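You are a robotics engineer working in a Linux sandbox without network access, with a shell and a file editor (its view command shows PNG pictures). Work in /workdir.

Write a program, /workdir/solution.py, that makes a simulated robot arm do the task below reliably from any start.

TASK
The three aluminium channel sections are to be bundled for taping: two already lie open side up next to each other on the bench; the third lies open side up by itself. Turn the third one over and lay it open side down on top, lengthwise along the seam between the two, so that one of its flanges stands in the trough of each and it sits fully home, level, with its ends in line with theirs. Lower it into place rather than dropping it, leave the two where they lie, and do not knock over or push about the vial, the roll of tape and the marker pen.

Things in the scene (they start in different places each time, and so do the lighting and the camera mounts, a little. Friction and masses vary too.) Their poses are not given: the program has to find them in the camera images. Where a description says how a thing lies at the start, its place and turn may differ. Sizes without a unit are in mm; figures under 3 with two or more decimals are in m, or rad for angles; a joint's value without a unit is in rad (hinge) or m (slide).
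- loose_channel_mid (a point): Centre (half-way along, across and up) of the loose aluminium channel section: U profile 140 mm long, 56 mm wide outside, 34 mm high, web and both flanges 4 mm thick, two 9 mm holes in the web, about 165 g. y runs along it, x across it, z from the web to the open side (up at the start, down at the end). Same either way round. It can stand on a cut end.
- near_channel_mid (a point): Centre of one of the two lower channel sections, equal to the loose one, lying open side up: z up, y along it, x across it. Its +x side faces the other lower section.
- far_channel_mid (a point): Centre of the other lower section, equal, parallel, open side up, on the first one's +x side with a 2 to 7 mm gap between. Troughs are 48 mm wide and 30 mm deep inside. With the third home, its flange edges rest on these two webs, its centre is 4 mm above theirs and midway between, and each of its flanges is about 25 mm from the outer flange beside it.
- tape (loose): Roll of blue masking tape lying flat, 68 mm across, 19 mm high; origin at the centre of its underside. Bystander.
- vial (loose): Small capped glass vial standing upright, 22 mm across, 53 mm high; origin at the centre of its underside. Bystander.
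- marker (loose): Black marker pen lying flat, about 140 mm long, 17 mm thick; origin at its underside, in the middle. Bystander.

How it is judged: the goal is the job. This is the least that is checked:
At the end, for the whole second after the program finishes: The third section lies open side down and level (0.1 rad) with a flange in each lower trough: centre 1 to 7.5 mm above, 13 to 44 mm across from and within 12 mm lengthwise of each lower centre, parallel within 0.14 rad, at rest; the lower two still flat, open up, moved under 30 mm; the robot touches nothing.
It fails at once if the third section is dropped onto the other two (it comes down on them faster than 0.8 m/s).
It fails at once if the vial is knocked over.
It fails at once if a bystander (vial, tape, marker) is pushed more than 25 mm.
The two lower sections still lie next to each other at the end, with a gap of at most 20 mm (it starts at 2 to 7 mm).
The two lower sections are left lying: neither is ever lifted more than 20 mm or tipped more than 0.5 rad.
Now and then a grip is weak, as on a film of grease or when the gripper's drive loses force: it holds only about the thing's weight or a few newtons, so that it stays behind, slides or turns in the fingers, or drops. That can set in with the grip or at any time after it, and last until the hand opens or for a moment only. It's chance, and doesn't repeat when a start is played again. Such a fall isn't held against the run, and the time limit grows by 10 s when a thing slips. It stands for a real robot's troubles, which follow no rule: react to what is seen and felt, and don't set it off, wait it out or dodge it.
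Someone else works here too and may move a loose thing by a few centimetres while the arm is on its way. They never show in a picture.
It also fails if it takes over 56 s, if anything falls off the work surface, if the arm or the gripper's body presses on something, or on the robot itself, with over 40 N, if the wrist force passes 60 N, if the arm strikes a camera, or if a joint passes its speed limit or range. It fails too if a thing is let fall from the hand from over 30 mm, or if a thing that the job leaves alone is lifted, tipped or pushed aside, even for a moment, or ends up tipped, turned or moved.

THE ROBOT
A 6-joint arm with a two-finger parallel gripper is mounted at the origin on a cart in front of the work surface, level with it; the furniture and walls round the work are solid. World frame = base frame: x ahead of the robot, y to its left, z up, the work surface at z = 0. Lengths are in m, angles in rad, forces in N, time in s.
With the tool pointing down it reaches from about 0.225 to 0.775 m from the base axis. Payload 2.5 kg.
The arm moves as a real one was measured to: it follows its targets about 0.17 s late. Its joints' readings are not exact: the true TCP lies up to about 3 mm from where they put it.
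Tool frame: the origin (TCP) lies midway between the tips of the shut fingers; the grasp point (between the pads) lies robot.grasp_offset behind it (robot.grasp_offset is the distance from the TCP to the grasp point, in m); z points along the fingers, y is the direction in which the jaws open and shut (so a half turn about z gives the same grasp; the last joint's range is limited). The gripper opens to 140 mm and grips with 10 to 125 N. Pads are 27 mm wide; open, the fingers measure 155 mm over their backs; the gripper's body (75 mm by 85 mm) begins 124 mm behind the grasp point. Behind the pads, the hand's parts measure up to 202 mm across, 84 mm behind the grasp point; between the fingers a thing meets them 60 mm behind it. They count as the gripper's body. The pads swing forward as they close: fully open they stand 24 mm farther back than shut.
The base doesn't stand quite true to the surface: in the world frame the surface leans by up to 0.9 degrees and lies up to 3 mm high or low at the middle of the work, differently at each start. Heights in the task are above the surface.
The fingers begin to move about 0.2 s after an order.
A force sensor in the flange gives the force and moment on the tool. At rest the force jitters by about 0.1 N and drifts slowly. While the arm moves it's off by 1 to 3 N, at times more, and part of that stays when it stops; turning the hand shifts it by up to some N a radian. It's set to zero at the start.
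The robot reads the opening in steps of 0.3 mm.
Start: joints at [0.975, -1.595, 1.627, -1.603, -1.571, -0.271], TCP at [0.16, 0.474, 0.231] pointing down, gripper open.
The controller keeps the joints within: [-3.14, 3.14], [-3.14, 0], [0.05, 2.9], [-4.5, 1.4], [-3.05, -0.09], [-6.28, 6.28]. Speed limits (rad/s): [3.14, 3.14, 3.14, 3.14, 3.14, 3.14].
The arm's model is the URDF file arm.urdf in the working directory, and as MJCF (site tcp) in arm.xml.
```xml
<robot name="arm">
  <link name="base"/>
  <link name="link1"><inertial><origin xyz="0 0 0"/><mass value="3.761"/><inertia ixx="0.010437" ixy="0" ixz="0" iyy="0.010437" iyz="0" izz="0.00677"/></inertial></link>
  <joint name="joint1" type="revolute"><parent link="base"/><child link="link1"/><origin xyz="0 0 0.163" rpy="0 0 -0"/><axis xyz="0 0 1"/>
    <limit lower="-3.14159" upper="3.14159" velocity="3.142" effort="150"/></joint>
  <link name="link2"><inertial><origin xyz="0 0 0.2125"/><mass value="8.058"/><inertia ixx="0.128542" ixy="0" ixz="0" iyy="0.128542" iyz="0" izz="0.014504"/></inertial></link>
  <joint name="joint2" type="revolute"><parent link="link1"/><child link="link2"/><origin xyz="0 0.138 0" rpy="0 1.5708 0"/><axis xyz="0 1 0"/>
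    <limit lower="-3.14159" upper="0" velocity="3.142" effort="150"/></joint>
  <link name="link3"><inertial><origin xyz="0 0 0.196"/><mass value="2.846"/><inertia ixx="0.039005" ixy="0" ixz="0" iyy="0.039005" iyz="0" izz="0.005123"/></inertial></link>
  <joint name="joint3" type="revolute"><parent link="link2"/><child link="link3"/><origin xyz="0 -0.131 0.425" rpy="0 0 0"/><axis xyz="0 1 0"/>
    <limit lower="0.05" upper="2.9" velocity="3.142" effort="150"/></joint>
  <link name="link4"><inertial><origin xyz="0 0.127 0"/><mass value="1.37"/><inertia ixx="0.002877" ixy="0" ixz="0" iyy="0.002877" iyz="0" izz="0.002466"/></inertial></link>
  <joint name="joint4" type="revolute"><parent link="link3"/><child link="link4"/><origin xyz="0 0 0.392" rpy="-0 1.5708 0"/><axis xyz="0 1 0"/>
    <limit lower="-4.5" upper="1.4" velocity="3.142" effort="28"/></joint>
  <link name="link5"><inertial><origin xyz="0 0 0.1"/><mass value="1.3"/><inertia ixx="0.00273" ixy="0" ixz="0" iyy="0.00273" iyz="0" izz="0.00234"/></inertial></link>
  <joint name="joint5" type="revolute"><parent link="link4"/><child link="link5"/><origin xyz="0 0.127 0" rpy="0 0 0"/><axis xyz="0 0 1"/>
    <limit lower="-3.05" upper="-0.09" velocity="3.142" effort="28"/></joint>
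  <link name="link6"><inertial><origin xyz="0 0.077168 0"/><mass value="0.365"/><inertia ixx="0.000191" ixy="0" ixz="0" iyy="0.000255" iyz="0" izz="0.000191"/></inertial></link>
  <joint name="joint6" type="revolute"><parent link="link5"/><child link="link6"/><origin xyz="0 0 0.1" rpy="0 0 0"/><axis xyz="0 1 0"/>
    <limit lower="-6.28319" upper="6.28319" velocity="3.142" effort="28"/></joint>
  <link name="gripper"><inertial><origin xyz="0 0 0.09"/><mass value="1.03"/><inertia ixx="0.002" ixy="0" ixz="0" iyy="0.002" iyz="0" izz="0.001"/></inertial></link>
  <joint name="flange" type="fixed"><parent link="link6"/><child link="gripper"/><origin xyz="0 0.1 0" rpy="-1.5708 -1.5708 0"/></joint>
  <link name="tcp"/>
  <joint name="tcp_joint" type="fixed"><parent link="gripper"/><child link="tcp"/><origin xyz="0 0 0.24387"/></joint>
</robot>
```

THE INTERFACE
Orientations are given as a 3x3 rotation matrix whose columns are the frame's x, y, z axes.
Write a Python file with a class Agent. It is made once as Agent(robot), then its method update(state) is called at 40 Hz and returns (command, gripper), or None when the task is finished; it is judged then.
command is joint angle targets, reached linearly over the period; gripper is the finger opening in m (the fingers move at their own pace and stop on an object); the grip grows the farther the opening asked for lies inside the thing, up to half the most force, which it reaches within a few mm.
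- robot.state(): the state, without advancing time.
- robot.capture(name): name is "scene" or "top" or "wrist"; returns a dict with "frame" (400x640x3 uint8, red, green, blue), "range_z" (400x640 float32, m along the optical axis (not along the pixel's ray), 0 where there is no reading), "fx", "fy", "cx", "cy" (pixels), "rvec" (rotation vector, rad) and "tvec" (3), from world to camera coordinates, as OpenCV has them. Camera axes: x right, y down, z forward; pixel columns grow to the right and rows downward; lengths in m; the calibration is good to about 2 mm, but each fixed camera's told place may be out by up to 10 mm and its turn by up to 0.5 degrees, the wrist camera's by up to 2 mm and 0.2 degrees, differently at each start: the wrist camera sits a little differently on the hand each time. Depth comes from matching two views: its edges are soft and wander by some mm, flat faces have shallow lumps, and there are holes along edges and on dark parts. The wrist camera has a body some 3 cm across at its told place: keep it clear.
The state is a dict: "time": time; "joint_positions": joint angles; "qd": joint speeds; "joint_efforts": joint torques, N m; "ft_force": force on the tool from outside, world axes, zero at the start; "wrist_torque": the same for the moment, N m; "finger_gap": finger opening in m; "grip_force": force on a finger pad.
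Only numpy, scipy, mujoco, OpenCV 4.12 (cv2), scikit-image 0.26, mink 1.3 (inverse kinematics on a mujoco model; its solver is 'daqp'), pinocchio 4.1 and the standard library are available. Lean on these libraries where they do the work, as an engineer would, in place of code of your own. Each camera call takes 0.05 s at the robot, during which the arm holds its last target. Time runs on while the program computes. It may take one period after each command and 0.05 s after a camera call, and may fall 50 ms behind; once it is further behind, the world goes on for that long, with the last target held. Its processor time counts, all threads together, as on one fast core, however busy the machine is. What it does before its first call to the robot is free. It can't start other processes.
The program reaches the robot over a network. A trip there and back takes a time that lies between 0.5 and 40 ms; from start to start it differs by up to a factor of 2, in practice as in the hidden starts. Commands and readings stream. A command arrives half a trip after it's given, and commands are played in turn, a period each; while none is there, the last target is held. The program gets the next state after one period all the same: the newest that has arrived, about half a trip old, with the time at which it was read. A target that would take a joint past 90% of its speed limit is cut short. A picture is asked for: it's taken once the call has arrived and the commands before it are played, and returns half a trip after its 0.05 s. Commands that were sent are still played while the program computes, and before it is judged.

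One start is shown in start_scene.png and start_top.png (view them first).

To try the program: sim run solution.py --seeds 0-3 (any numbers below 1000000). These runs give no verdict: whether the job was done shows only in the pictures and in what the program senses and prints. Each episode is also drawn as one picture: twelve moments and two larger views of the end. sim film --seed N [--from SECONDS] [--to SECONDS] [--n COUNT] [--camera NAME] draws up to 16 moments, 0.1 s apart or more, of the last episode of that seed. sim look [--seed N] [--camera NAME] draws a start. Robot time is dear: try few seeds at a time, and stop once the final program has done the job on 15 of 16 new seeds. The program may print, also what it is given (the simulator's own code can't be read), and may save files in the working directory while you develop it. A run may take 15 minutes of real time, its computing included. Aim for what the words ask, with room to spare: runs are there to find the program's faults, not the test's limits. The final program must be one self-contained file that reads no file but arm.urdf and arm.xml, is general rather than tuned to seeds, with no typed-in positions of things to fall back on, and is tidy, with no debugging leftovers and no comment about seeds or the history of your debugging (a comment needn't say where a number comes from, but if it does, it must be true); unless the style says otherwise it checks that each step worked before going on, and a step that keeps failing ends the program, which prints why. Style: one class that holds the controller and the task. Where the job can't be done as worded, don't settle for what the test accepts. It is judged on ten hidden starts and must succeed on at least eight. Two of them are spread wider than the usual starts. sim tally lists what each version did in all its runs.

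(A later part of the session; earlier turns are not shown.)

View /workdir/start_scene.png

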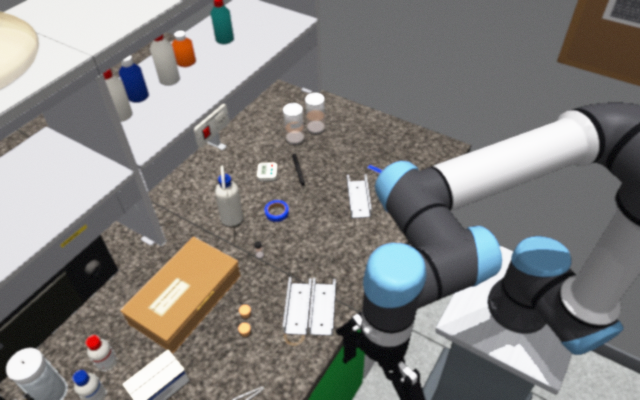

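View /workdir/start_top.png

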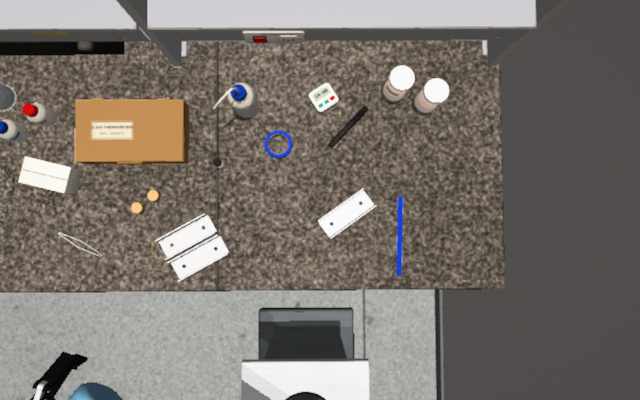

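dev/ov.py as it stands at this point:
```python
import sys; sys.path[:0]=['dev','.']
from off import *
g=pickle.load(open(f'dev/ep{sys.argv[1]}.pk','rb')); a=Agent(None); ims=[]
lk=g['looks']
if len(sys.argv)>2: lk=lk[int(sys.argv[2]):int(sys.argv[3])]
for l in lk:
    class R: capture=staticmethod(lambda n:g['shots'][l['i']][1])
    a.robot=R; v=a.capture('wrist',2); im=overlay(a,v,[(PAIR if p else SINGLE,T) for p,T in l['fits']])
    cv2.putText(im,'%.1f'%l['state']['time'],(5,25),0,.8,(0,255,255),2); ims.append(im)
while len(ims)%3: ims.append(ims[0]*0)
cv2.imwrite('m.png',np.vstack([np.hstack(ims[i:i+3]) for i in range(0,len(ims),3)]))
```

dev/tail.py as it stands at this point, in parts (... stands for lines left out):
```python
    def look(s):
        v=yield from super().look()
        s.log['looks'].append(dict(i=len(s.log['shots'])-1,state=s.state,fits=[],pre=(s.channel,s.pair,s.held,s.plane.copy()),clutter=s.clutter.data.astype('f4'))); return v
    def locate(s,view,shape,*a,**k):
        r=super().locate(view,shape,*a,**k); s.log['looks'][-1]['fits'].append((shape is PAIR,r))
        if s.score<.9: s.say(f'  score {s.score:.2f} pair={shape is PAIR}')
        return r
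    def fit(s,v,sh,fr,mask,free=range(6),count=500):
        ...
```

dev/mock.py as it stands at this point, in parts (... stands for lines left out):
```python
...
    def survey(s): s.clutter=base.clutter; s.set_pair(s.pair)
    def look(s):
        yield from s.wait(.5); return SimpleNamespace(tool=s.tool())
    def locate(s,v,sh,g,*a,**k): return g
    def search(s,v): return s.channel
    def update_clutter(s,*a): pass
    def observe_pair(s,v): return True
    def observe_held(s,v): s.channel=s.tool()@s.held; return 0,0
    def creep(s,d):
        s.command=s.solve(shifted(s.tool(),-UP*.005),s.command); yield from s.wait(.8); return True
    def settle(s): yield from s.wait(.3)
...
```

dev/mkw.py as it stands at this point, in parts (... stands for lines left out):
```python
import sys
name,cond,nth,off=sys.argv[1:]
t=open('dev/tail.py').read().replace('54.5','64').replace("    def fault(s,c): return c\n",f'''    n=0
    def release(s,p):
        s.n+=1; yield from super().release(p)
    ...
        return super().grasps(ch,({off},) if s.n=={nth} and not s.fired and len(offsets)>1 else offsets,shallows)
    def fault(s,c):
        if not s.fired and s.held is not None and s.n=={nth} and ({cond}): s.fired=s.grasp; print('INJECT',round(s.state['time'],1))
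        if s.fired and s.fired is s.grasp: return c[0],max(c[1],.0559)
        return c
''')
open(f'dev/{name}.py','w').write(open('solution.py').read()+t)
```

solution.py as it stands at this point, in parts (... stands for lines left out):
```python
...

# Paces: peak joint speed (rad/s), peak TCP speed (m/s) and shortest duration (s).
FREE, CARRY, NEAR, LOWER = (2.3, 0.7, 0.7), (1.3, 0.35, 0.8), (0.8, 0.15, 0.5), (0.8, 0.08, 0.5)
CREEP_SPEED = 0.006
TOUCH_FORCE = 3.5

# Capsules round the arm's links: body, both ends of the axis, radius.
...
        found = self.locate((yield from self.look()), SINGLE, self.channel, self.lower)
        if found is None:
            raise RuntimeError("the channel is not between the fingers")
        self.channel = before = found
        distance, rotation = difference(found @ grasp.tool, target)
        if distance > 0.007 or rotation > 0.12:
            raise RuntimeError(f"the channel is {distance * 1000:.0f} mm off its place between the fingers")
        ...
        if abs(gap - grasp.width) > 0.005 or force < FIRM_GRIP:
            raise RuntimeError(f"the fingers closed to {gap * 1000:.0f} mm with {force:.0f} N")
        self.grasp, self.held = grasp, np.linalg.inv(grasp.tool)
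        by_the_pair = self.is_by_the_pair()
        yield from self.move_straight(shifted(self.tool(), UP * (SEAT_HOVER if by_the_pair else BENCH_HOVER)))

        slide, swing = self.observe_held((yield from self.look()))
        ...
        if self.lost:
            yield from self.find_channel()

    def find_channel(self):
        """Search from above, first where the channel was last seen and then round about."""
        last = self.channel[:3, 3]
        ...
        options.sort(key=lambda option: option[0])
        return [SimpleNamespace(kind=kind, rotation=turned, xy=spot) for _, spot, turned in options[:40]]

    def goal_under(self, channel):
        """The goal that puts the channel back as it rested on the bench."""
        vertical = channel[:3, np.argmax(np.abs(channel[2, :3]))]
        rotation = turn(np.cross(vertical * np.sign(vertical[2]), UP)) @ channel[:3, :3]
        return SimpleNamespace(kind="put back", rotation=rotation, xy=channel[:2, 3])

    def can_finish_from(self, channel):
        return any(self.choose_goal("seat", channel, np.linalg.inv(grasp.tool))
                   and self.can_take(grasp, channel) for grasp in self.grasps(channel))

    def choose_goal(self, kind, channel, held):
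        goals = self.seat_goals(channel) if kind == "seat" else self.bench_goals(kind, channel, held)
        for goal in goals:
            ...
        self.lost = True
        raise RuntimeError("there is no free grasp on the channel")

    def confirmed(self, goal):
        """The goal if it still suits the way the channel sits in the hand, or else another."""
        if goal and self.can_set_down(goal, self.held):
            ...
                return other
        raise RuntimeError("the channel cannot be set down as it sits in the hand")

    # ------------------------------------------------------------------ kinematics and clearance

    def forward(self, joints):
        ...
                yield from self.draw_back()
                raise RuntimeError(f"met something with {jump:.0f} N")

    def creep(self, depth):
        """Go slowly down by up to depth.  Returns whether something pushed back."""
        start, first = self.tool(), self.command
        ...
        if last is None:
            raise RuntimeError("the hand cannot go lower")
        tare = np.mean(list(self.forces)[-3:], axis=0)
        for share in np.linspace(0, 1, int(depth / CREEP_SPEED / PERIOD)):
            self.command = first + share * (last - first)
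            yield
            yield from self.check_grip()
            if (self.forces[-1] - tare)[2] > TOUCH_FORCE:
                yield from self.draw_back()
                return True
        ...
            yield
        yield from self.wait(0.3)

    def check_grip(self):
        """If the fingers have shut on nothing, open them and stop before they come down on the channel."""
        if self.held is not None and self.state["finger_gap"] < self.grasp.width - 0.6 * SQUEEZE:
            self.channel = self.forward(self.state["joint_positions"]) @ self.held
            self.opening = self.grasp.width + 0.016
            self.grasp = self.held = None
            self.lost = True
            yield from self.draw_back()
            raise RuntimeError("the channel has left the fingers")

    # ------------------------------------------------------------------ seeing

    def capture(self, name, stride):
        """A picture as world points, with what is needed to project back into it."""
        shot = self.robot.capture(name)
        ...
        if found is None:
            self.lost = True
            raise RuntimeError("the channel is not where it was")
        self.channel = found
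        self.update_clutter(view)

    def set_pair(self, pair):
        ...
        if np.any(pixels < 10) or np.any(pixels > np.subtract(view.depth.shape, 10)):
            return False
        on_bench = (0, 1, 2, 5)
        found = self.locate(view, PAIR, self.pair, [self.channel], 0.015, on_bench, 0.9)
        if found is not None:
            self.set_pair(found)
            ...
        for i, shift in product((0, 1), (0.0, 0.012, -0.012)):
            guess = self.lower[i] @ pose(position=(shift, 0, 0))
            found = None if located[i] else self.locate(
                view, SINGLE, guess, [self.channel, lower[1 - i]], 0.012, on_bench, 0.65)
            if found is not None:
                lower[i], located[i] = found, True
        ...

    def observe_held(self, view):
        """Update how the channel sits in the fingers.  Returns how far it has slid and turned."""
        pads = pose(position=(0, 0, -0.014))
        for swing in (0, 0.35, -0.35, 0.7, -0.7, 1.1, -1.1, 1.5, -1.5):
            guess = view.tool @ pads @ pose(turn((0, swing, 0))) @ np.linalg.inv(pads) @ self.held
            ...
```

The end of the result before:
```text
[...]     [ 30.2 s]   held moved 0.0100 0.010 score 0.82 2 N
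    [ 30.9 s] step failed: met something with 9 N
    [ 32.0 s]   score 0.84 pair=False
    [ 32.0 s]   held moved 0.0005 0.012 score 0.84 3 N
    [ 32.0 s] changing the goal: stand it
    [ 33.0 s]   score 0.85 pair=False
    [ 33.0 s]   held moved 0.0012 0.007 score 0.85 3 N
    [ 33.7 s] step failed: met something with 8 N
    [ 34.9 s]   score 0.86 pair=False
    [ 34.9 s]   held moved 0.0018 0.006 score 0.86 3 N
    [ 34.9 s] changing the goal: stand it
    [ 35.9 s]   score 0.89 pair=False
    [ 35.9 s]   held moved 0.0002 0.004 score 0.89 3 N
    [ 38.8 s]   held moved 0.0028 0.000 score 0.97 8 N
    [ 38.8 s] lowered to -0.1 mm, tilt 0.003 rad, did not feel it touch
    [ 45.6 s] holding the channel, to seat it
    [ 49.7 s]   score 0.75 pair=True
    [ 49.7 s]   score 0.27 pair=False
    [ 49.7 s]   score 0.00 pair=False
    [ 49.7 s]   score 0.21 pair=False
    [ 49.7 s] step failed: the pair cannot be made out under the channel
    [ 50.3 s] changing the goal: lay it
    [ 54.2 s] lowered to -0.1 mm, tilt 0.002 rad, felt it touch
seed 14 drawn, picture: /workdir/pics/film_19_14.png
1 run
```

```bash
cd /workdir; python dev/ov.py 13 3 12; cp m.png m2.png; sim film --seed 14 --from 20 --to 50 --n 16 --camera wrist
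```

View /workdir/m2.png

View /workdir/pics/part_2_14.png

```text
picture: /workdir/pics/part_2_14.png
```

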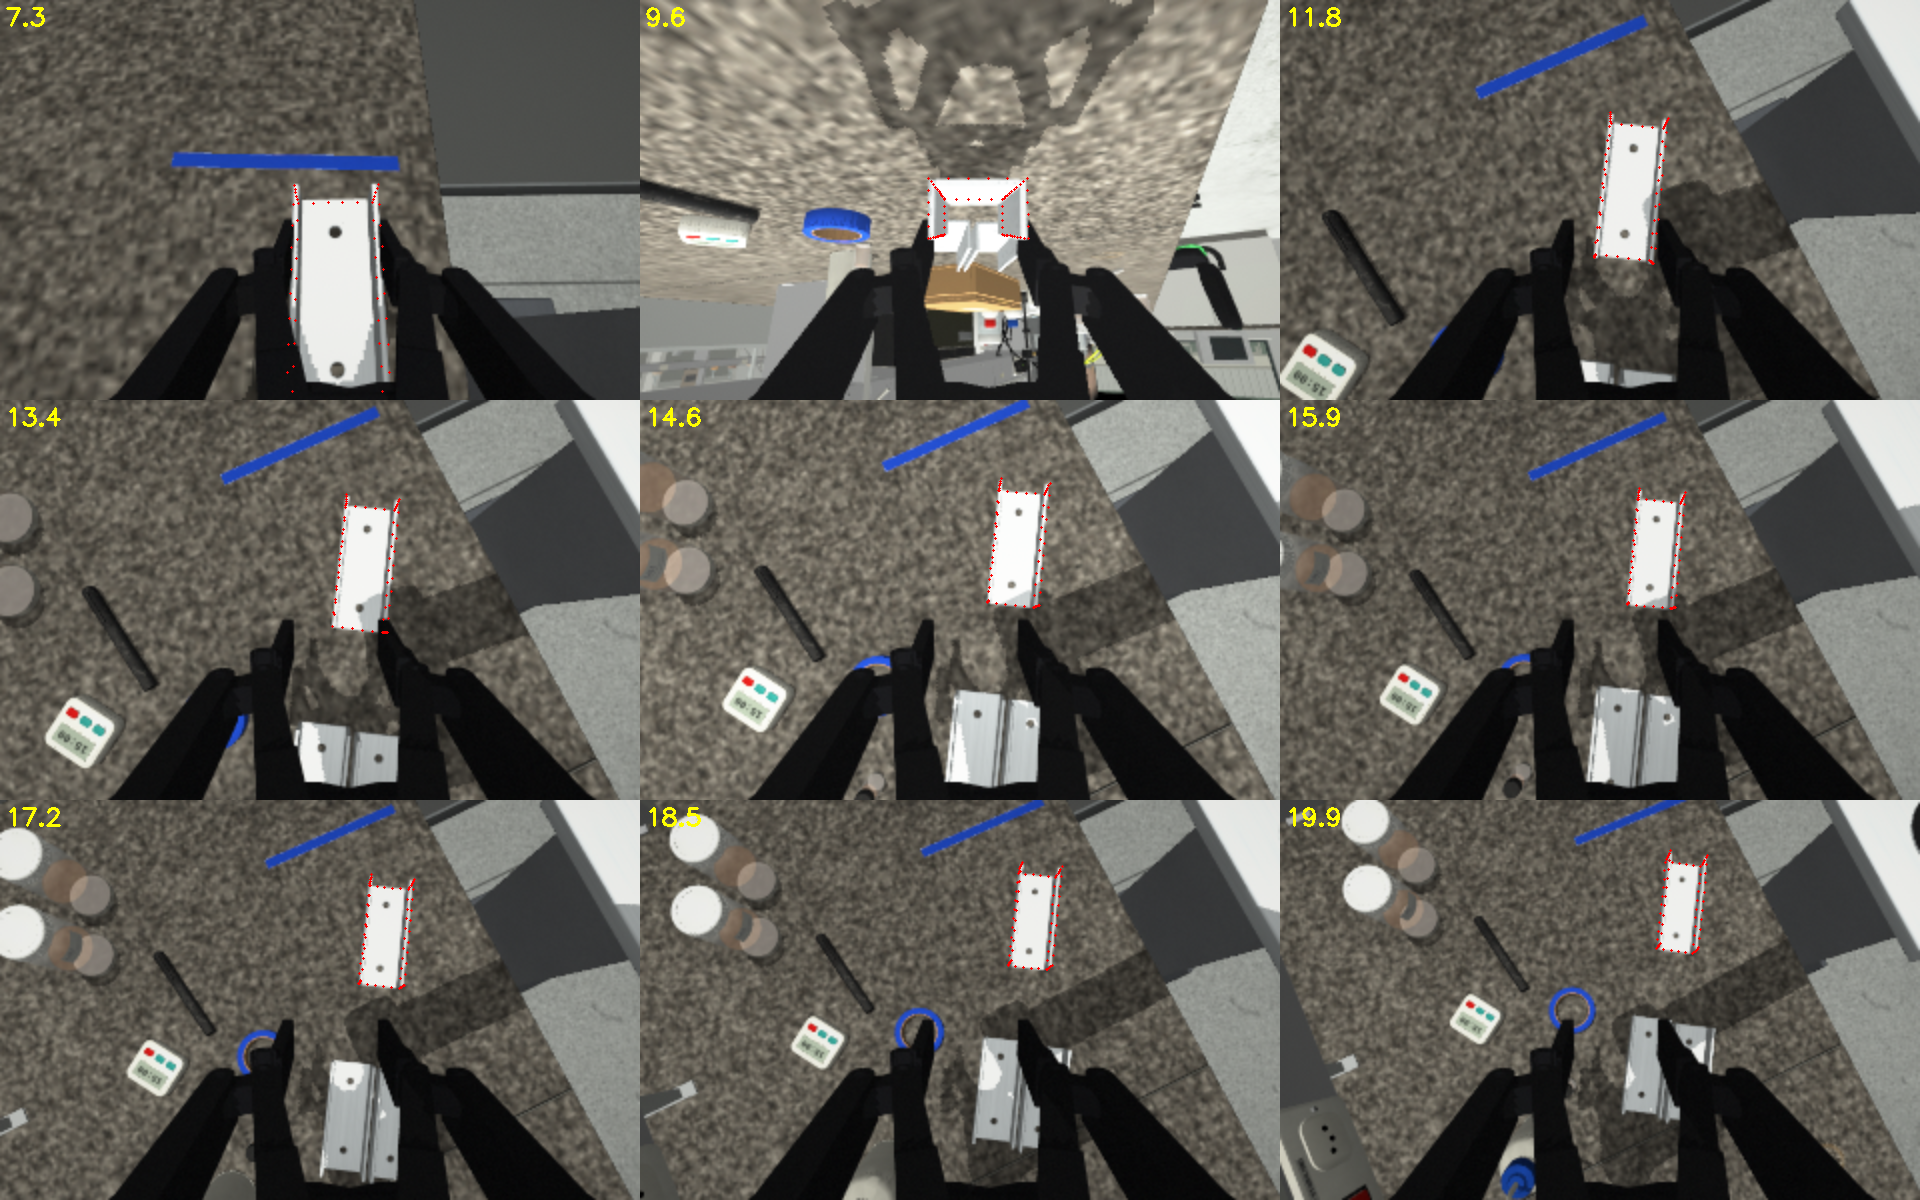

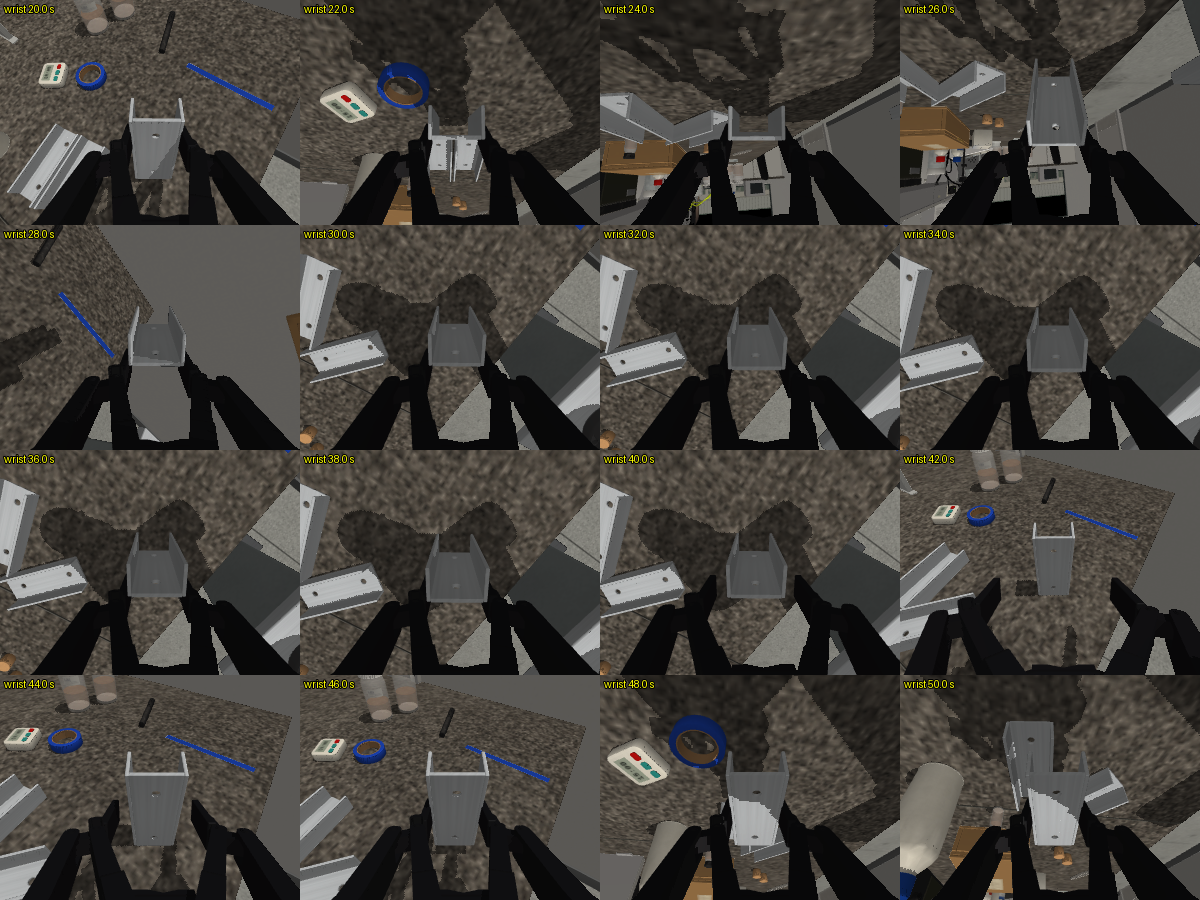

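```bash
cd /workdir; python - <<'E'
exec(open('dev/ed.py').read())
rep("        self.channel = before = found\n","        self.channel = found\n")
between("        by_the_pair = self.is_by_the_pair()\n","    def find_channel",'''        lift = SEAT_HOVER if self.is_by_the_pair() else BENCH_HOVER
        yield from self.move_straight(shifted(self.tool(), UP * lift))
        yield from self.check_hold(0.01, 0.12, FIRM_GRIP)
        self.say(f"holding the channel, to {goal.kind} it")
        return goal

    def check_hold(self, most_slide, most_swing, least_force):
        """Look at the held channel and fail if it has slipped by too much.  Returns the view."""
        view = yield from self.look()
        slide, swing = self.observe_held(view)
        force = self.state["grip_force"]
        if slide > most_slide or swing > most_swing or force < least_force:
            raise RuntimeError(f"the grip is weak: {force:.0f} N, and the channel has slid "
                               f"{slide * 1000:.0f} mm and turned {swing:.2f} rad")
        return view

    def place(self, goal):
        """Carry the held channel to its goal and set it down."""
        beside = self.line_up(goal) if goal.kind == "seat" else None
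        if beside is not None:
            yield from self.travel(beside, pace=CARRY)
            yield from self.check_hold(0.04, 0.25, FIRM_GRIP)
        for _ in range(2):
            yield from self.travel(self.hover(goal, self.held), pace=CARRY)
            view = yield from self.check_hold(0.05, 0.3, 0.0)
            if goal.kind == "seat" and not self.observe_pair(view):
                raise RuntimeError("the pair cannot be made out under the channel")
            if abs(to_local(self.rest_pose(goal), self.channel[:3, 3])[0]) < 0.008:
                break
        yield from self.set_down(goal)
        if goal.kind == "seat":
            self.observe((yield from self.look()))

    def set_down(self, goal):
        """Lower the channel until it is felt or seen to rest at its goal, and let go."""
        touched = False
        for tries_left in (3, 2, 1, 0):
            rest, normal = self.rest_pose(goal), self.normal()
            height = (self.channel[:3, 3] - rest[:3, 3]) @ normal
            tilt = angle(self.channel[:3, :3] @ rest[:3, :3].T @ normal, normal)
            if height < (0.007 if touched else 0.004) and tilt < 0.06:
                break
            if not tries_left or not self.can_set_down(goal, self.held):
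                raise RuntimeError("the channel cannot be brought to rest")
            target = shifted(rest @ np.linalg.inv(self.held), UP * 0.005)
            above = max(self.tool()[2, 3] - target[2, 3], 0)
            yield from self.move(self.path(target, arrive=UP * above), LOWER, 8.0)
            yield from self.settle()
            touched = yield from self.creep(0.009, CREEP_SPEED, TOUCH_FORCE)
            self.observe_held((yield from self.look()))
        self.say(f"{'felt' if touched else 'saw'} it come to rest, at {height * 1000:+.1f} mm and {tilt:.3f} rad")
        yield from self.release(0.008 if self.is_by_the_pair() else 0.018)

    def release(self, play):
        yield from self.move_fingers(self.grasp.width + 2 * play, 0.08)
        self.grasp = self.held = None
        yield from self.move_straight(backed(self.tool(), STANDOFF))
        self.opening = LOOK_OPENING

    def let_down(self):
        """Give up a grip that cannot be trusted: lower the channel where it is and let go."""
        try:
            self.observe_held((yield from self.look()))
            goal = self.goal_under(self.channel)
            tool = shifted(self.rest_pose(goal) @ np.linalg.inv(self.held), UP * 0.012)
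            if self.is_clear(tool, self.grasp.width, 0.007, self.held):
                yield from self.set_down(goal)
        except RuntimeError as why:
            self.say(f"while setting it down: {why}")
        if self.held is not None:
            # A loose channel pivots flat as the hand sinks, and a firmly held one is felt to touch.
            depth = 0.0
            while self.is_clear(shifted(self.tool(), -UP * (depth + 0.005)), self.grasp.width + 0.016, 0.006):
                depth += 0.005
            yield from self.wait(0.2)
            yield from self.creep(depth, SINK_SPEED, 8.0)
            yield from self.settle()
            self.channel, self.lost = self.tool() @ self.held, True
            yield from self.release(0.008)

    def recover(self):
        """After a failed step: get to an empty, clear hand and a known pose of the channel."""
        if self.held is not None:
            yield from self.let_down()
        if box_distance(SINGLE, self.channel, self.tool()[:3, 3]) < 0.02:
            width = 2 * np.abs(self.tool()[:3, 1] @ self.channel[:3, :3]) @ HALF
            yield from self.move_fingers(max(self.opening, min(width, 0.07) + 0.016), 0.15)
            yield from self.move_straight(backed(self.tool(), 0.07), 20.0)
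        if self.lost:
            yield from self.find_channel()

''')
between("    def goal_under","    def can_finish_from",'''    def goal_under(self, channel):
        """The goal that tips the channel about its lowest edge on to the nearest face or end."""
        vertical = channel[:3, np.argmax(np.abs(channel[2, :3]) * (1, 0.5, 1))]
        vertical = vertical * np.sign(vertical[2])
        tip = turn(unit(np.cross(vertical, UP) + 1e-9) * angle(vertical, UP))
        edges = to_world(channel, SINGLE.edges)
        pivot = edges[edges[:, 2] < edges[:, 2].min() + 0.003].mean(0)
        return SimpleNamespace(kind="lay", rotation=tip @ channel[:3, :3],
                               xy=(pivot + tip @ (channel[:3, 3] - pivot))[:2])

''')
between("    def confirmed","    # ------------------------------------------------------------------ kinematics","")
rep("def creep(self, depth):","def creep(self, depth, speed, touch_force):")
rep("np.linspace(0, 1, int(depth / CREEP_SPEED / PERIOD))","np.linspace(0, 1, 2 + int(depth / speed / PERIOD))")
rep("> TOUCH_FORCE:","> touch_force:")
rep("CREEP_SPEED = 0.006\n","CREEP_SPEED, SINK_SPEED = 0.006, 0.03\n")
between("    def check_grip","    # ------------------------------------------------------------------ seeing",'''    def check_grip(self):
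        """If the fingers have shut on nothing, open them and stop before they come down on the channel."""
        if self.held is not None and self.state["finger_gap"] < self.grasp.width - 0.6 * SQUEEZE:
            self.forget_grip(self.forward(self.state["joint_positions"]) @ self.held)
            yield from self.draw_back()
            raise RuntimeError("the channel has left the fingers")

    def forget_grip(self, channel):
        self.opening = self.grasp.width + 0.016
        self.channel, self.lost = channel, True
        self.grasp = self.held = None

''')
s=s[:s.index("        pads = pose(position=(0, 0, -0.014))")]+'''        pads = view.tool @ pose(position=(0, 0, -0.014))
        expected = np.linalg.inv(pads) @ view.tool @ self.held
        fits = []
        for swing in (0, 0.4, -0.4, 0.8, -0.8, 1.2, -1.2, 1.7, -1.7):
            fits.append(self.match(view, SINGLE, pads @ pose(turn((0, swing, 0))) @ expected, self.lower))
            if fits[-1][1] > 0.88:
                break
        found, score = max(fits, key=lambda fit: fit[1])
        if score < 0.65:
            raise RuntimeError("the channel cannot be made out between the fingers")
        if box_distance(SINGLE, found, pads[:3, 3]) > 0.03:
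            self.forget_grip(found)
            raise RuntimeError("the channel is no longer between the fingers")
        before = self.held
        self.channel, self.held = found, np.linalg.inv(view.tool) @ found
        return difference(before, self.held)
'''
between("    def locate(","    def search(",'''    def match(self, view, shape, guess, others, reach=0.03, free=range(6)):
        """Fit a shape to what lies within reach of the guess.  Returns its pose and score."""
        candidates = self.unexplained(view, others)
        points = view.points[candidates]
        for distance in (reach, 0.012):
            mask = candidates.copy()
            mask[candidates] = box_distance(shape, guess, points) < distance
            guess, score = self.fit(view, shape, guess, mask, free)
        return guess, score

    def locate(self, *where, least=0.75):
        """The pose that match gives, or None if it scores less than least."""
        found, score = self.match(*where)
        return found if score >= least else None

''')
rep("on_bench, 0.9)","on_bench, least=0.9)"); rep("on_bench, 0.65)","on_bench, least=0.65)")
save()
t=open('dev/tail.py').read()
t=t.replace("def locate(s,view,shape,*a,**k):\n        r=super().locate(","def match(s,view,shape,*a,**k):\n        r=super().match(").replace("append((shape is PAIR,r))","append((shape is PAIR,r[0] if r[1]>.65 else None))").replace("if s.score<.9:","if .6<s.score<.88:")
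open('dev/tail.py','w').write(t)
E
sed -i 's/def creep(s,d)/def creep(s,*d)/; s/def locate(s,v,sh,g,\*a,\*\*k): return g/def locate(s,v,sh,g,*a,**k): return g/' dev/mock.py
python - <<'E'
t=open('/workdir/dev/mkw.py').read()
t=t.replace("if s.fired and s.fired is s.grasp: return c[0],max(c[1],.0559)","""if s.fired and s.fired is s.grasp:
            s.z=s.z+1 if s.state['grip_force']<.05 else 0
            if s.z>5: s.fired=True
            return c[0],max(c[1],.0559)""").replace("    n=0\n","    n=0; z=0\n")
open('/workdir/dev/mkw.py','w').write(t)
E
OMP_NUM_THREADS=1 python dev/mock.py 7 up 30 | cut -c1-200
python dev/mkw.py wa "(s.tool()@s.held)[2,3]>.07" 0 0.03; python dev/mkw.py wb "(s.tool()@s.held)[2,2]<-.6" 1 0.03
sim run dev/wa.py --seeds 12; sim run dev/wb.py --seeds 14
```

```text
0 True 30.2 0.5 [ 0.5614 -0.1277  0.017 ] [0.4404 0.8978 0.    ] [0. 0. 1.] [0.4351 0.2807] [0.1554 0.9879] ['8.0 holding the channel, to stand it', '12.7 felt it come to rest, at -0.0 mm and 0.000 ra
9 True 30.5 0.7 [ 0.6269 -0.181   0.017 ] [0.4751 0.8799 0.    ] [0. 0. 1.] [0.526  0.1502] [-0.1196  0.9928] ['8.1 holding the channel, to stand it', '12.8 felt it come to rest, at -0.0 mm and 0.000 
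25 True 30.2 0.8 [ 0.5193 -0.2975  0.017 ] [0.5744 0.8186 0.    ] [0. 0. 1.] [0.4437 0.189 ] [-0.3182  0.948 ] ['8.1 holding the channel, to stand it', '12.7 felt it come to rest, at -0.0 mm and 0.000
29 True 30.4 0.6 [ 0.6152 -0.2161  0.017 ] [0.703  0.7112 0.    ] [0. 0. 1.] [0.4908 0.1688] [-0.4734  0.8809] ['8.0 holding the channel, to stand it', '12.6 felt it come to rest, at -0.0 mm and 0.000
[ 1.     27.7767  0.4818  2.2928] [ 1.     30.55    0.9082  2.3298]
seed 12: ran (41.5 s, 1.18 s of it while the program computed)
  peaks (forces smoothed over 0.04 s; joint_speed as a share of its limit): {'wrist_N': 7.91, 'joint_speed': 0.71}
  printed:
    [  7.4 s]   held moved 0.0035 0.006 score 0.98 62 N
    [  7.4 s] holding the channel, to stand it
    INJECT 7.7
    [  9.6 s]   held moved 0.0683 1.836 score 0.97 2 N
    [  9.6 s] step failed: the grip is weak: 2 N, and the channel has slid 68 mm and turned 1.84 rad
    [ 10.1 s]   held moved 0.0004 0.012 score 0.97 2 N
    [ 14.9 s] found the channel at [ 0.497 -0.036  0.02 ]
    [ 20.7 s] holding the channel, to stand it
    [ 24.9 s] felt it come to rest, at +0.9 mm and 0.005 rad
    [ 31.9 s] holding the channel, to seat it
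    [ 38.2 s] felt it come to rest, at +0.1 mm and 0.006 rad
    [ 40.1 s] on the pair: +0.7 mm across, -0.3 mm along, 4.1 mm above, tilt 0.008 rad, skew 0.004 rad
    [ 40.1 s] done: the third channel is home
    saved ep 15
seed 12 drawn, picture: /workdir/pics/film_20_12.png
1 run
seed 14: ran (48.42 s, 1.97 s of it while the program computed)
  peaks (forces smoothed over 0.04 s; joint_speed as a share of its limit): {'wrist_N': 9.54, 'joint_speed': 0.71}
  printed:
    [  7.0 s] holding the channel, to stand it
    [ 12.2 s]   held moved 0.0037 0.008 score 0.97 63 N
    [ 12.2 s] felt it come to rest, at +2.0 mm and 0.004 rad
    [ 19.5 s]   held moved 0.0043 0.013 score 0.96 63 N
    [ 19.5 s] holding the channel, to seat it
    INJECT 20.6
    [ 22.2 s]   score 0.71 pair=False
    [ 22.2 s]   score 0.68 pair=False
    [ 22.2 s]   held moved 0.0697 1.242 score 0.59 2 N
    [ 22.2 s] step failed: the grip is weak: 2 N, and the channel has slid 70 mm and turned 1.24 rad
    [ 22.9 s] while setting it down: the channel cannot be made out between the fingers
    [ 27.9 s] found the channel at [ 0.652 -0.071  0.019]
    [ 35.9 s] holding the channel, to seat it
    [ 45.1 s] felt it come to rest, at +0.0 mm and 0.003 rad
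    [ 47.0 s] on the pair: -0.7 mm across, +1.5 mm along, 3.9 mm above, tilt 0.004 rad, skew 0.009 rad
    [ 47.0 s] done: the third channel is home
    saved ep 16
seed 14 drawn, picture: /workdir/pics/film_21_14.png
1 run
```

View /workdir/pics/film_21_14.png

```bash
cd /workdir; sed -n 140,520p solution.py
```

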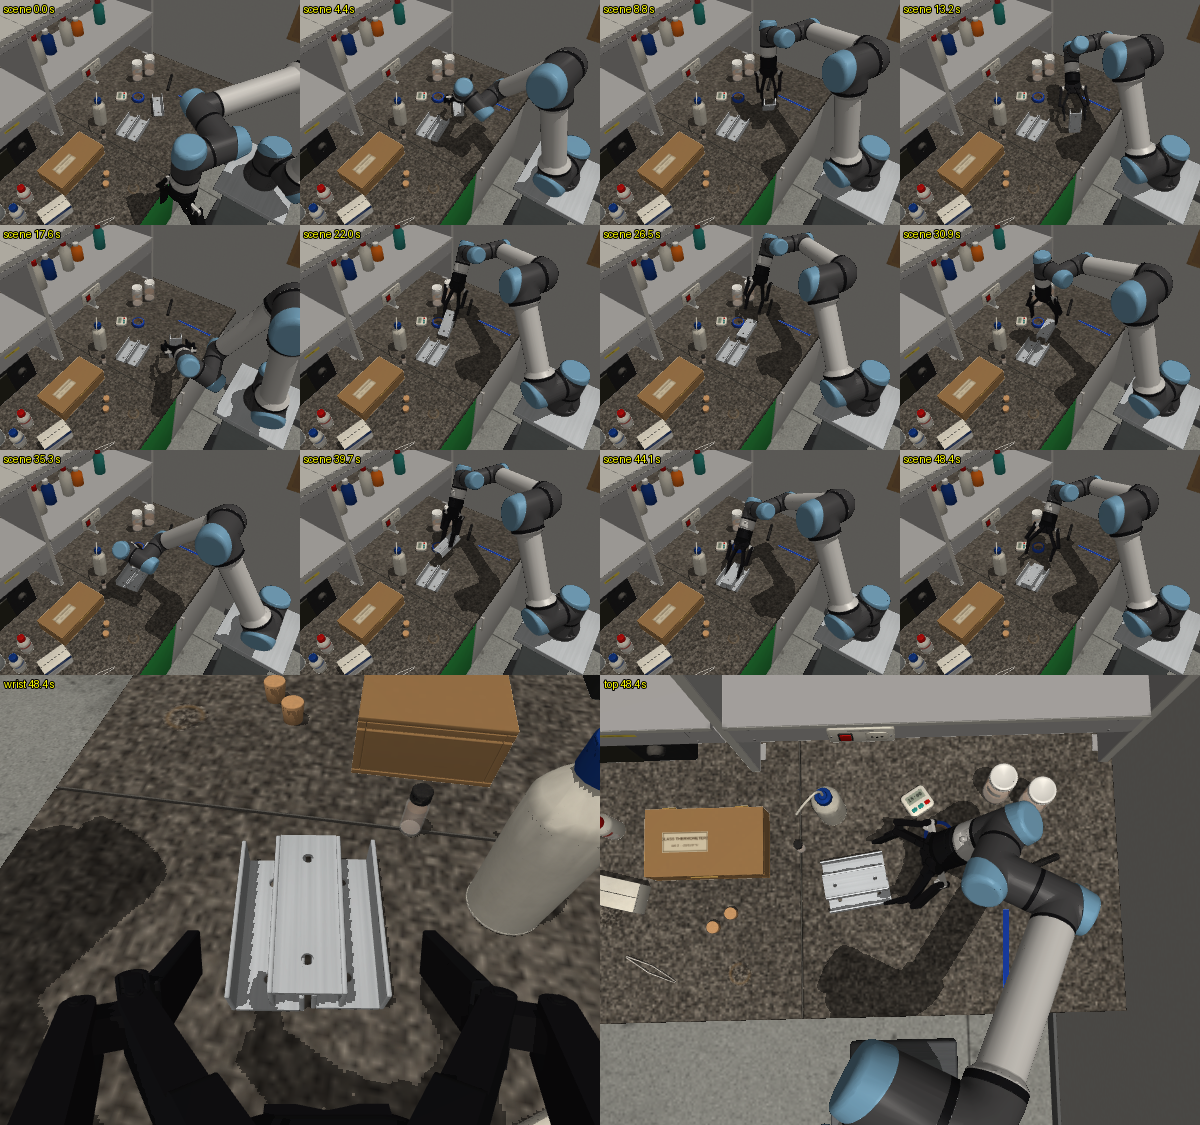

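```text

SINGLE, PAIR = channel_shape([0]), channel_shape([-PAIR_OFFSET, PAIR_OFFSET])


def face_distance(shape, frame, points, faces=slice(None)):
    """Distance from each point to the nearest of the shape's chosen faces."""
    local = to_local(frame, points)
    squares = sum(np.maximum(np.abs(local[:, k] - shape.centres[faces, k, None])
                             - shape.halves[faces, k, None], 0) ** 2 for k in range(3))
    return np.sqrt(squares.min(0))


def box_distance(shape, frame, points):
    """Distance from each point to the shape's bounding box."""
    return np.linalg.norm(np.maximum(np.abs(to_local(frame, points)) - shape.extent, 0), axis=-1)


def fit_plane(points):
    """The bench as z = a x + b y + c, from points that lie mostly on it."""
    points = points[np.abs(points[:, 2]) < 0.03]
    points = points[::1 + len(points) // 4000].astype(float)
    rows = np.c_[points[:, :2], np.ones(len(points))]
    plane = np.array([0, 0, np.median(points[:, 2])])
    for share in (70, 70, 70, 80, 80):
        error = np.abs(rows @ plane - points[:, 2])
        close = error <= np.percentile(error, share)
        plane = np.linalg.lstsq(rows[close], points[close, 2], rcond=None)[0]
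    return plane


class Agent:
    def __init__(self, robot):
        cv2.setNumThreads(1)
        self.robot = robot
        self.model = mujoco.MjModel.from_xml_path("arm.xml")
        self.arm = mink.Configuration(self.model)
        self.tcp_task = mink.FrameTask("tcp", "site", position_cost=1.0, orientation_cost=0.5)
        spheres = [(self.model.body(name).id, centre, radius) for name, a, b, radius in ARM_CAPSULES
                   for centre in np.linspace(a, b, 2 + int(np.linalg.norm(np.subtract(a, b)) / 0.05))]
        self.link_ids, self.link_centres, self.link_radii = map(np.array, zip(*spheres))
        self.state = self.command = None
        self.opening = 0.14
        self.forces = deque(maxlen=10)
        self.camera_in_hand = None
        self.plane = np.zeros(3)        # the bench, as fit_plane gives it
        self.clutter = None             # k-d tree of points on everything but bench and channels
        self.spots = None               # places on the bench: x, y and the distance to its edge
        self.pair = None                # pose of the middle of the two lower channels
        self.lower = None               # their own two poses
        self.channel = None             # pose in which the third channel was last seen
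        self.grasp = None               # the grasp in use, None with an empty hand
        self.held = None                # pose of the channel in the tool frame while it is held
        self.lost = False
        self.script = self.run()

    def update(self, state):
        self.state = state
        self.forces.append(np.array(state["ft_force"]))
        if self.command is None:
            self.command = np.array(state["joint_positions"], float)
        try:
            next(self.script)
        except StopIteration:
            return None
        return self.command.copy(), self.opening

    def say(self, text):
        print(f"[{self.state['time']:5.1f} s] {text}")

    # ------------------------------------------------------------------ the task

    def run(self):
        """Work on until the channel is seen to be home.  A failed step raises RuntimeError."""
        for _ in range(MAX_ROUNDS):
            try:
                if self.clutter is None:
                    self.survey()
                    yield from self.inspect_pair()
                yield from self.recover()
                if not self.is_home():
                    goal = yield from self.pick()
                    yield from self.place(goal)
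                if self.is_home():
                    self.say("done: the third channel is home")
                    return
            except RuntimeError as why:
                self.say(f"step failed: {why}")
                yield from self.wait(0.3)
        self.say("giving up: the channel is not home after too many tries")

    def inspect_pair(self):
        """Measure the pair with the wrist camera while the hand is still empty."""
        along = self.channel[:3, 1]
        away = along * np.sign(along @ (self.channel[:3, 3] - self.pair[:3, 3]))
        view = yield from self.look_down_at(self.pair[:3, 3], away, 0.17)
        found = self.locate(view, PAIR, self.pair, [])
        if found is None:
            self.clutter = None
            raise RuntimeError("the wrist camera does not see the pair")
        self.set_pair(found)
        self.update_clutter(view, 0.07)

    def approach(self):
        """Bring the open hand before the channel.  Returns a grasp and a goal that it suits."""
        grasp, goal = self.plan()
        for _ in range(3):
            yield from self.travel(backed(self.channel @ grasp.tool, STANDOFF), LOOK_OPENING)
            self.observe((yield from self.look()))
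            grasp, goal = self.plan()
            distance, rotation = difference(self.tool(), backed(self.channel @ grasp.tool, STANDOFF))
            if distance < 0.025 and rotation < 0.2:
                return grasp, goal
        raise RuntimeError("the channel is never where it was seen before")

    def pick(self):
        """Grasp and lift the channel.  Returns the goal to take it to."""
        grasp, goal = yield from self.approach()
        target = self.channel @ grasp.tool
        self.opening = grasp.width + 2 * grasp.play
        yield from self.move(self.path(target, arrive=-STANDOFF * target[:3, 2]), NEAR, 10.0)
        found = self.locate((yield from self.look()), SINGLE, self.channel, self.lower)
        if found is None:
            raise RuntimeError("the channel is not between the fingers")
        self.channel = found
        distance, rotation = difference(found @ grasp.tool, target)
        if distance > 0.007 or rotation > 0.12:
            raise RuntimeError(f"the channel is {distance * 1000:.0f} mm off its place between the fingers")

        yield from self.move_fingers(grasp.width - SQUEEZE, 0.08)
        gap, force = self.state["finger_gap"], self.state["grip_force"]
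        if abs(gap - grasp.width) > 0.005 or force < FIRM_GRIP:
            raise RuntimeError(f"the fingers closed to {gap * 1000:.0f} mm with {force:.0f} N")
        self.grasp, self.held = grasp, np.linalg.inv(grasp.tool)
        lift = SEAT_HOVER if self.is_by_the_pair() else BENCH_HOVER
        yield from self.move_straight(shifted(self.tool(), UP * lift))
        yield from self.check_hold(0.01, 0.12, FIRM_GRIP)
        self.say(f"holding the channel, to {goal.kind} it")
        return goal

    def check_hold(self, most_slide, most_swing, least_force):
        """Look at the held channel and fail if it has slipped by too much.  Returns the view."""
        view = yield from self.look()
        slide, swing = self.observe_held(view)
        force = self.state["grip_force"]
        if slide > most_slide or swing > most_swing or force < least_force:
            raise RuntimeError(f"the grip is weak: {force:.0f} N, and the channel has slid "
                               f"{slide * 1000:.0f} mm and turned {swing:.2f} rad")
        return view

    def place(self, goal):
        """Carry the held channel to its goal and set it down."""
        beside = self.line_up(goal) if goal.kind == "seat" else None
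        if beside is not None:
            yield from self.travel(beside, pace=CARRY)
            yield from self.check_hold(0.04, 0.25, FIRM_GRIP)
        for _ in range(2):
            yield from self.travel(self.hover(goal, self.held), pace=CARRY)
            view = yield from self.check_hold(0.05, 0.3, 0.0)
            if goal.kind == "seat" and not self.observe_pair(view):
                raise RuntimeError("the pair cannot be made out under the channel")
            if abs(to_local(self.rest_pose(goal), self.channel[:3, 3])[0]) < 0.008:
                break
        yield from self.set_down(goal)
        if goal.kind == "seat":
            self.observe((yield from self.look()))

    def set_down(self, goal):
        """Lower the channel until it is felt or seen to rest at its goal, and let go."""
        touched = False
        for tries_left in (3, 2, 1, 0):
            rest, normal = self.rest_pose(goal), self.normal()
            height = (self.channel[:3, 3] - rest[:3, 3]) @ normal
            tilt = angle(self.channel[:3, :3] @ rest[:3, :3].T @ normal, normal)
            if height < (0.007 if touched else 0.004) and tilt < 0.06:
                break
            if not tries_left or not self.can_set_down(goal, self.held):
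                raise RuntimeError("the channel cannot be brought to rest")
            target = shifted(rest @ np.linalg.inv(self.held), UP * 0.005)
            above = max(self.tool()[2, 3] - target[2, 3], 0)
            yield from self.move(self.path(target, arrive=UP * above), LOWER, 8.0)
            yield from self.settle()
            touched = yield from self.creep(0.009, CREEP_SPEED, TOUCH_FORCE)
            self.observe_held((yield from self.look()))
        self.say(f"{'felt' if touched else 'saw'} it come to rest, at {height * 1000:+.1f} mm and {tilt:.3f} rad")
        yield from self.release(0.008 if self.is_by_the_pair() else 0.018)

    def release(self, play):
        yield from self.move_fingers(self.grasp.width + 2 * play, 0.08)
        self.grasp = self.held = None
        yield from self.move_straight(backed(self.tool(), STANDOFF))
        self.opening = LOOK_OPENING

    def let_down(self):
        """Give up a grip that cannot be trusted: lower the channel where it is and let go."""
        try:
            self.observe_held((yield from self.look()))
            goal = self.goal_under(self.channel)
            tool = shifted(self.rest_pose(goal) @ np.linalg.inv(self.held), UP * 0.012)
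            if self.is_clear(tool, self.grasp.width, 0.007, self.held):
                yield from self.set_down(goal)
        except RuntimeError as why:
            self.say(f"while setting it down: {why}")
        if self.held is not None:
            # A loose channel pivots flat as the hand sinks, and a firmly held one is felt to touch.
            depth = 0.0
            while self.is_clear(shifted(self.tool(), -UP * (depth + 0.005)), self.grasp.width + 0.016, 0.006):
                depth += 0.005
            yield from self.wait(0.2)
            yield from self.creep(depth, SINK_SPEED, 8.0)
            yield from self.settle()
            self.channel, self.lost = self.tool() @ self.held, True
            yield from self.release(0.008)

    def recover(self):
        """After a failed step: get to an empty, clear hand and a known pose of the channel."""
        if self.held is not None:
            yield from self.let_down()
        if box_distance(SINGLE, self.channel, self.tool()[:3, 3]) < 0.02:
            width = 2 * np.abs(self.tool()[:3, 1] @ self.channel[:3, :3]) @ HALF
            yield from self.move_fingers(max(self.opening, min(width, 0.07) + 0.016), 0.15)
            yield from self.move_straight(backed(self.tool(), 0.07), 20.0)
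        if self.lost:
            yield from self.find_channel()

    def find_channel(self):
        """Search from above, first where the channel was last seen and then round about."""
        last = self.channel[:3, 3]
        for offset in ((0, 0, 0), (0, 0.15, 0), (0, -0.15, 0)):
            view = yield from self.look_down_at(last + offset, self.tool()[:3, 0], 0.2)
            self.observe_pair(view)
            found = self.search(view)
            if found is not None:
                self.channel, self.lost = found, False
                self.observe_pair(view)
                self.update_clutter(view)
                self.say(f"found the channel at {found[:3, 3].round(3)}")
                return
        raise RuntimeError("the channel cannot be found")

    def is_by_the_pair(self):
        return box_distance(PAIR, self.pair, to_world(self.channel, SINGLE.edges)).min() < 0.015

    def is_home(self):
        across, along, above = to_local(self.pair, self.channel[:3, 3])
        level = angle(-self.channel[:3, 2], self.pair[:3, 2])
        skew = abs(self.channel[:3, 1] @ self.pair[:3, 0])
        if level < 0.3 and np.hypot(across, along) < 0.05:
            self.say(f"on the pair: {across * 1000:+.1f} mm across, {along * 1000:+.1f} mm along, "
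                     f"{above * 1000:.1f} mm above, tilt {level:.3f} rad, skew {skew:.3f} rad")
        return (abs(across) < 0.008 and abs(along) < 0.006 and abs(above - WALL) < 0.003
                and level < 0.05 and skew < 0.06)

    # ------------------------------------------------------------------ planning

    def normal(self):
        return unit(np.array([-self.plane[0], -self.plane[1], 1.0]))

    def height(self, points):
        return points[..., 2] - points[..., :2] @ self.plane[:2] - self.plane[2]

    def resting(self, rotation, xy):
        """The pose on the bench of a channel whose rotation has one axis vertical."""
        rotation = turn(np.cross(UP, self.normal())) @ rotation
        surface = np.r_[xy, xy @ self.plane[:2] + self.plane[2]]
        return pose(rotation, surface + self.normal() * (np.abs(self.normal() @ rotation) @ HALF))

    def rest_pose(self, goal):
        if goal.kind == "seat":
            return self.pair @ pose(goal.rotation, (0, 0, WALL))
        return self.resting(goal.rotation, goal.xy)

    def hover(self, goal, held):
        """The tool pose from which the channel is lowered to its goal."""
        height = SEAT_HOVER if goal.kind == "seat" else BENCH_HOVER
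        return shifted(self.rest_pose(goal) @ np.linalg.inv(held), UP * height)

    def line_up(self, goal):
        """A tool pose off the pair's nearer end from which the channel comes over it low and level.

        None if there is no room for one, or if the channel is by the pair already.
        """
        along = self.pair[:3, 1]
        offset = LINE_UP * along * np.sign(along @ (self.channel[:3, 3] - self.pair[:3, 3]))
        target, xy = shifted(self.hover(goal, self.held), offset), (self.pair[:3, 3] + offset)[:2]
        far = np.linalg.norm(self.channel[:2, 3] - self.pair[:2, 3]) > 0.8 * LINE_UP
        over_bench = np.linalg.norm(self.spots[:, :2] - xy, axis=1).min() < 0.04
        return target if far and over_bench and self.is_clear(target, self.opening, 0.015, self.held) else None

    def grasps(self, channel, offsets=(0,), shallows=(0,)):
        """Grasps across a channel that come from above, the handiest first.

        They lie at the given offsets from its middle and stop short of the full depth by shallows.
        """
        # The jaws close on the flanges, or on web and flange edge if the channel lies on its side.
        jaw, face = (2, 0) if abs(channel[2, 0]) > 0.75 else (0, 2)
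        along, hand, found = np.eye(3)[1], self.tool(), []
        for side, tilt, flip, offset, shallow in product((1, -1), GRASP_ANGLES, (1, -1), offsets, shallows):
            outward, closing = side * np.eye(3)[face], flip * np.eye(3)[jaw]
            axis = np.sin(tilt) * along - np.cos(tilt) * outward
            if angle(-UP, channel[:3, :3] @ axis) > MAX_LEAN:
                continue
            reach = (2 * HALF[face] - TIP_MARGIN - shallow - PAD_HALF_WIDTH * abs(np.sin(tilt))) / 2
            tool = pose(np.column_stack([np.cross(closing, axis), closing, axis]),
                        outward * (HALF[face] - reach) + along * offset + axis * reach / np.cos(tilt))
            world = channel @ tool
            camera_below = world[2, 0] < -0.2
            cost = (0.2 * difference(world, hand)[1] + 0.8 * camera_below + 2 * abs(tilt)
                    + 80 * abs(offset) + 200 * shallow)
            found.append(SimpleNamespace(tool=tool, width=2 * HALF[jaw], play=None, cost=cost))
        return sorted(found, key=lambda grasp: grasp.cost)

    def is_clear(self, tool, opening, margin=0.002, held=None):
        """Whether the arm can take this tool pose without touching anything."""
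        if angle(-UP, tool[:3, 2]) > MAX_LEAN:
            return False
        pan = np.arctan2(tool[1, 3], tool[0, 3]) - 0.25
        roll = wrapped(pan - lean_and_twist(tool[:3, :3])[1])
        joints = self.solve(tool, np.array([pan, -1.5, 1.8, -1.87, -1.57, roll]), spare=0.15)
        return joints is not None and self.clearance([joints], opening, held=held, own_margin=0.008)[0] > margin

    def can_take(self, grasp, channel):
        """Whether the grasp is free; sets how much play the fingers can be given for it."""
        tool = channel @ grasp.tool
        for play in (0.018, 0.008, 0.005):
            if all(self.is_clear(backed(tool, back), grasp.width + 2 * play) for back in (0, 0.025)):
                grasp.play = play
                return self.is_clear(backed(tool, STANDOFF), LOOK_OPENING, 0.008)
        return False

    def can_set_down(self, goal, held):
        tool = self.rest_pose(goal) @ np.linalg.inv(held)
        opening = 2 * np.abs(held[1, :3]) @ HALF + 0.012
        return (self.is_clear(tool, opening, 0.001)
                and self.is_clear(backed(tool, STANDOFF), LOOK_OPENING, 0.008))

    def seat_goals(self, channel):
        goals = [SimpleNamespace(kind="seat", rotation=np.diag(signs))
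                 for signs in ((1.0, -1.0, -1.0), (-1.0, 1.0, -1.0))]
        return sorted(goals, key=lambda goal: difference(self.rest_pose(goal), channel)[1])

    def bench_goals(self, kind, channel, held):
        """Free places to stand or lay the channel with the hand above it, the best first."""
        axes = [np.eye(3)[k] * s for k in ((1,) if kind == "stand" else (2, 0)) for s in (1, -1)]
        top = min(axes, key=lambda axis: (held[:3, :3] @ axis)[2])
        if angle(-UP, held[:3, :3] @ top) > MAX_LEAN:
            return []
        jaw = held[1, :3]
        level_jaw = unit(channel[:3, :3] @ jaw * [1, 1, 0])
        rotation = Rotation.align_vectors([UP, level_jaw], [top, jaw], [np.inf, 1])[0].as_matrix()
        xy, spots = self.spots[:, :2], self.spots * [1, 1, 0]
        room = np.min([self.spots[:, 2], box_distance(PAIR, self.pair, spots),
                       self.clutter.query(spots + UP * 0.03, distance_upper_bound=0.15)[0]], axis=0)
        costs = (3 * np.linalg.norm(xy - channel[:2, 3], axis=1) + 25 * np.maximum(0.15 - room, 0)
                 + np.linalg.norm(xy - self.pair[:2, 3], axis=1))
        xy, spots, costs = xy[room > 0.08], spots[room > 0.08], costs[room > 0.08]
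        options = []
        for yaw in np.radians([0, 25, -25, 50, -50, 90, -90, 135, -135, 180]):
            # The hand will lean to either side of the channel, so the wrist needs room on both.
            turned = turn(UP * yaw) @ rotation
            lean = 0.31 * np.cross(turned @ jaw, UP)
            wrists = np.stack([spots + lean, spots - lean]) + UP * 0.27
            tight = (np.maximum(0.2 - self.clutter.query(wrists, distance_upper_bound=0.2)[0], 0)
                     + np.maximum(np.abs(np.linalg.norm(wrists[..., :2], axis=2) - 0.55) - 0.22, 0))
            options += zip(costs + 0.5 * abs(yaw) + 15 * tight.sum(0), xy, [turned] * len(xy))
        options.sort(key=lambda option: option[0])
        return [SimpleNamespace(kind=kind, rotation=turned, xy=spot) for _, spot, turned in options[:40]]

    def goal_under(self, channel):
        """The goal that tips the channel about its lowest edge on to the nearest face or end."""
        vertical = channel[:3, np.argmax(np.abs(channel[2, :3]) * (1, 0.5, 1))]
        vertical = vertical * np.sign(vertical[2])
        tip = turn(unit(np.cross(vertical, UP) + 1e-9) * angle(vertical, UP))
        edges = to_world(channel, SINGLE.edges)
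        pivot = edges[edges[:, 2] < edges[:, 2].min() + 0.003].mean(0)
        return SimpleNamespace(kind="lay", rotation=tip @ channel[:3, :3],
                               xy=(pivot + tip @ (channel[:3, 3] - pivot))[:2])

    def can_finish_from(self, channel):
        return any(self.choose_goal("seat", channel, np.linalg.inv(grasp.tool))
                   and self.can_take(grasp, channel) for grasp in self.grasps(channel))
```

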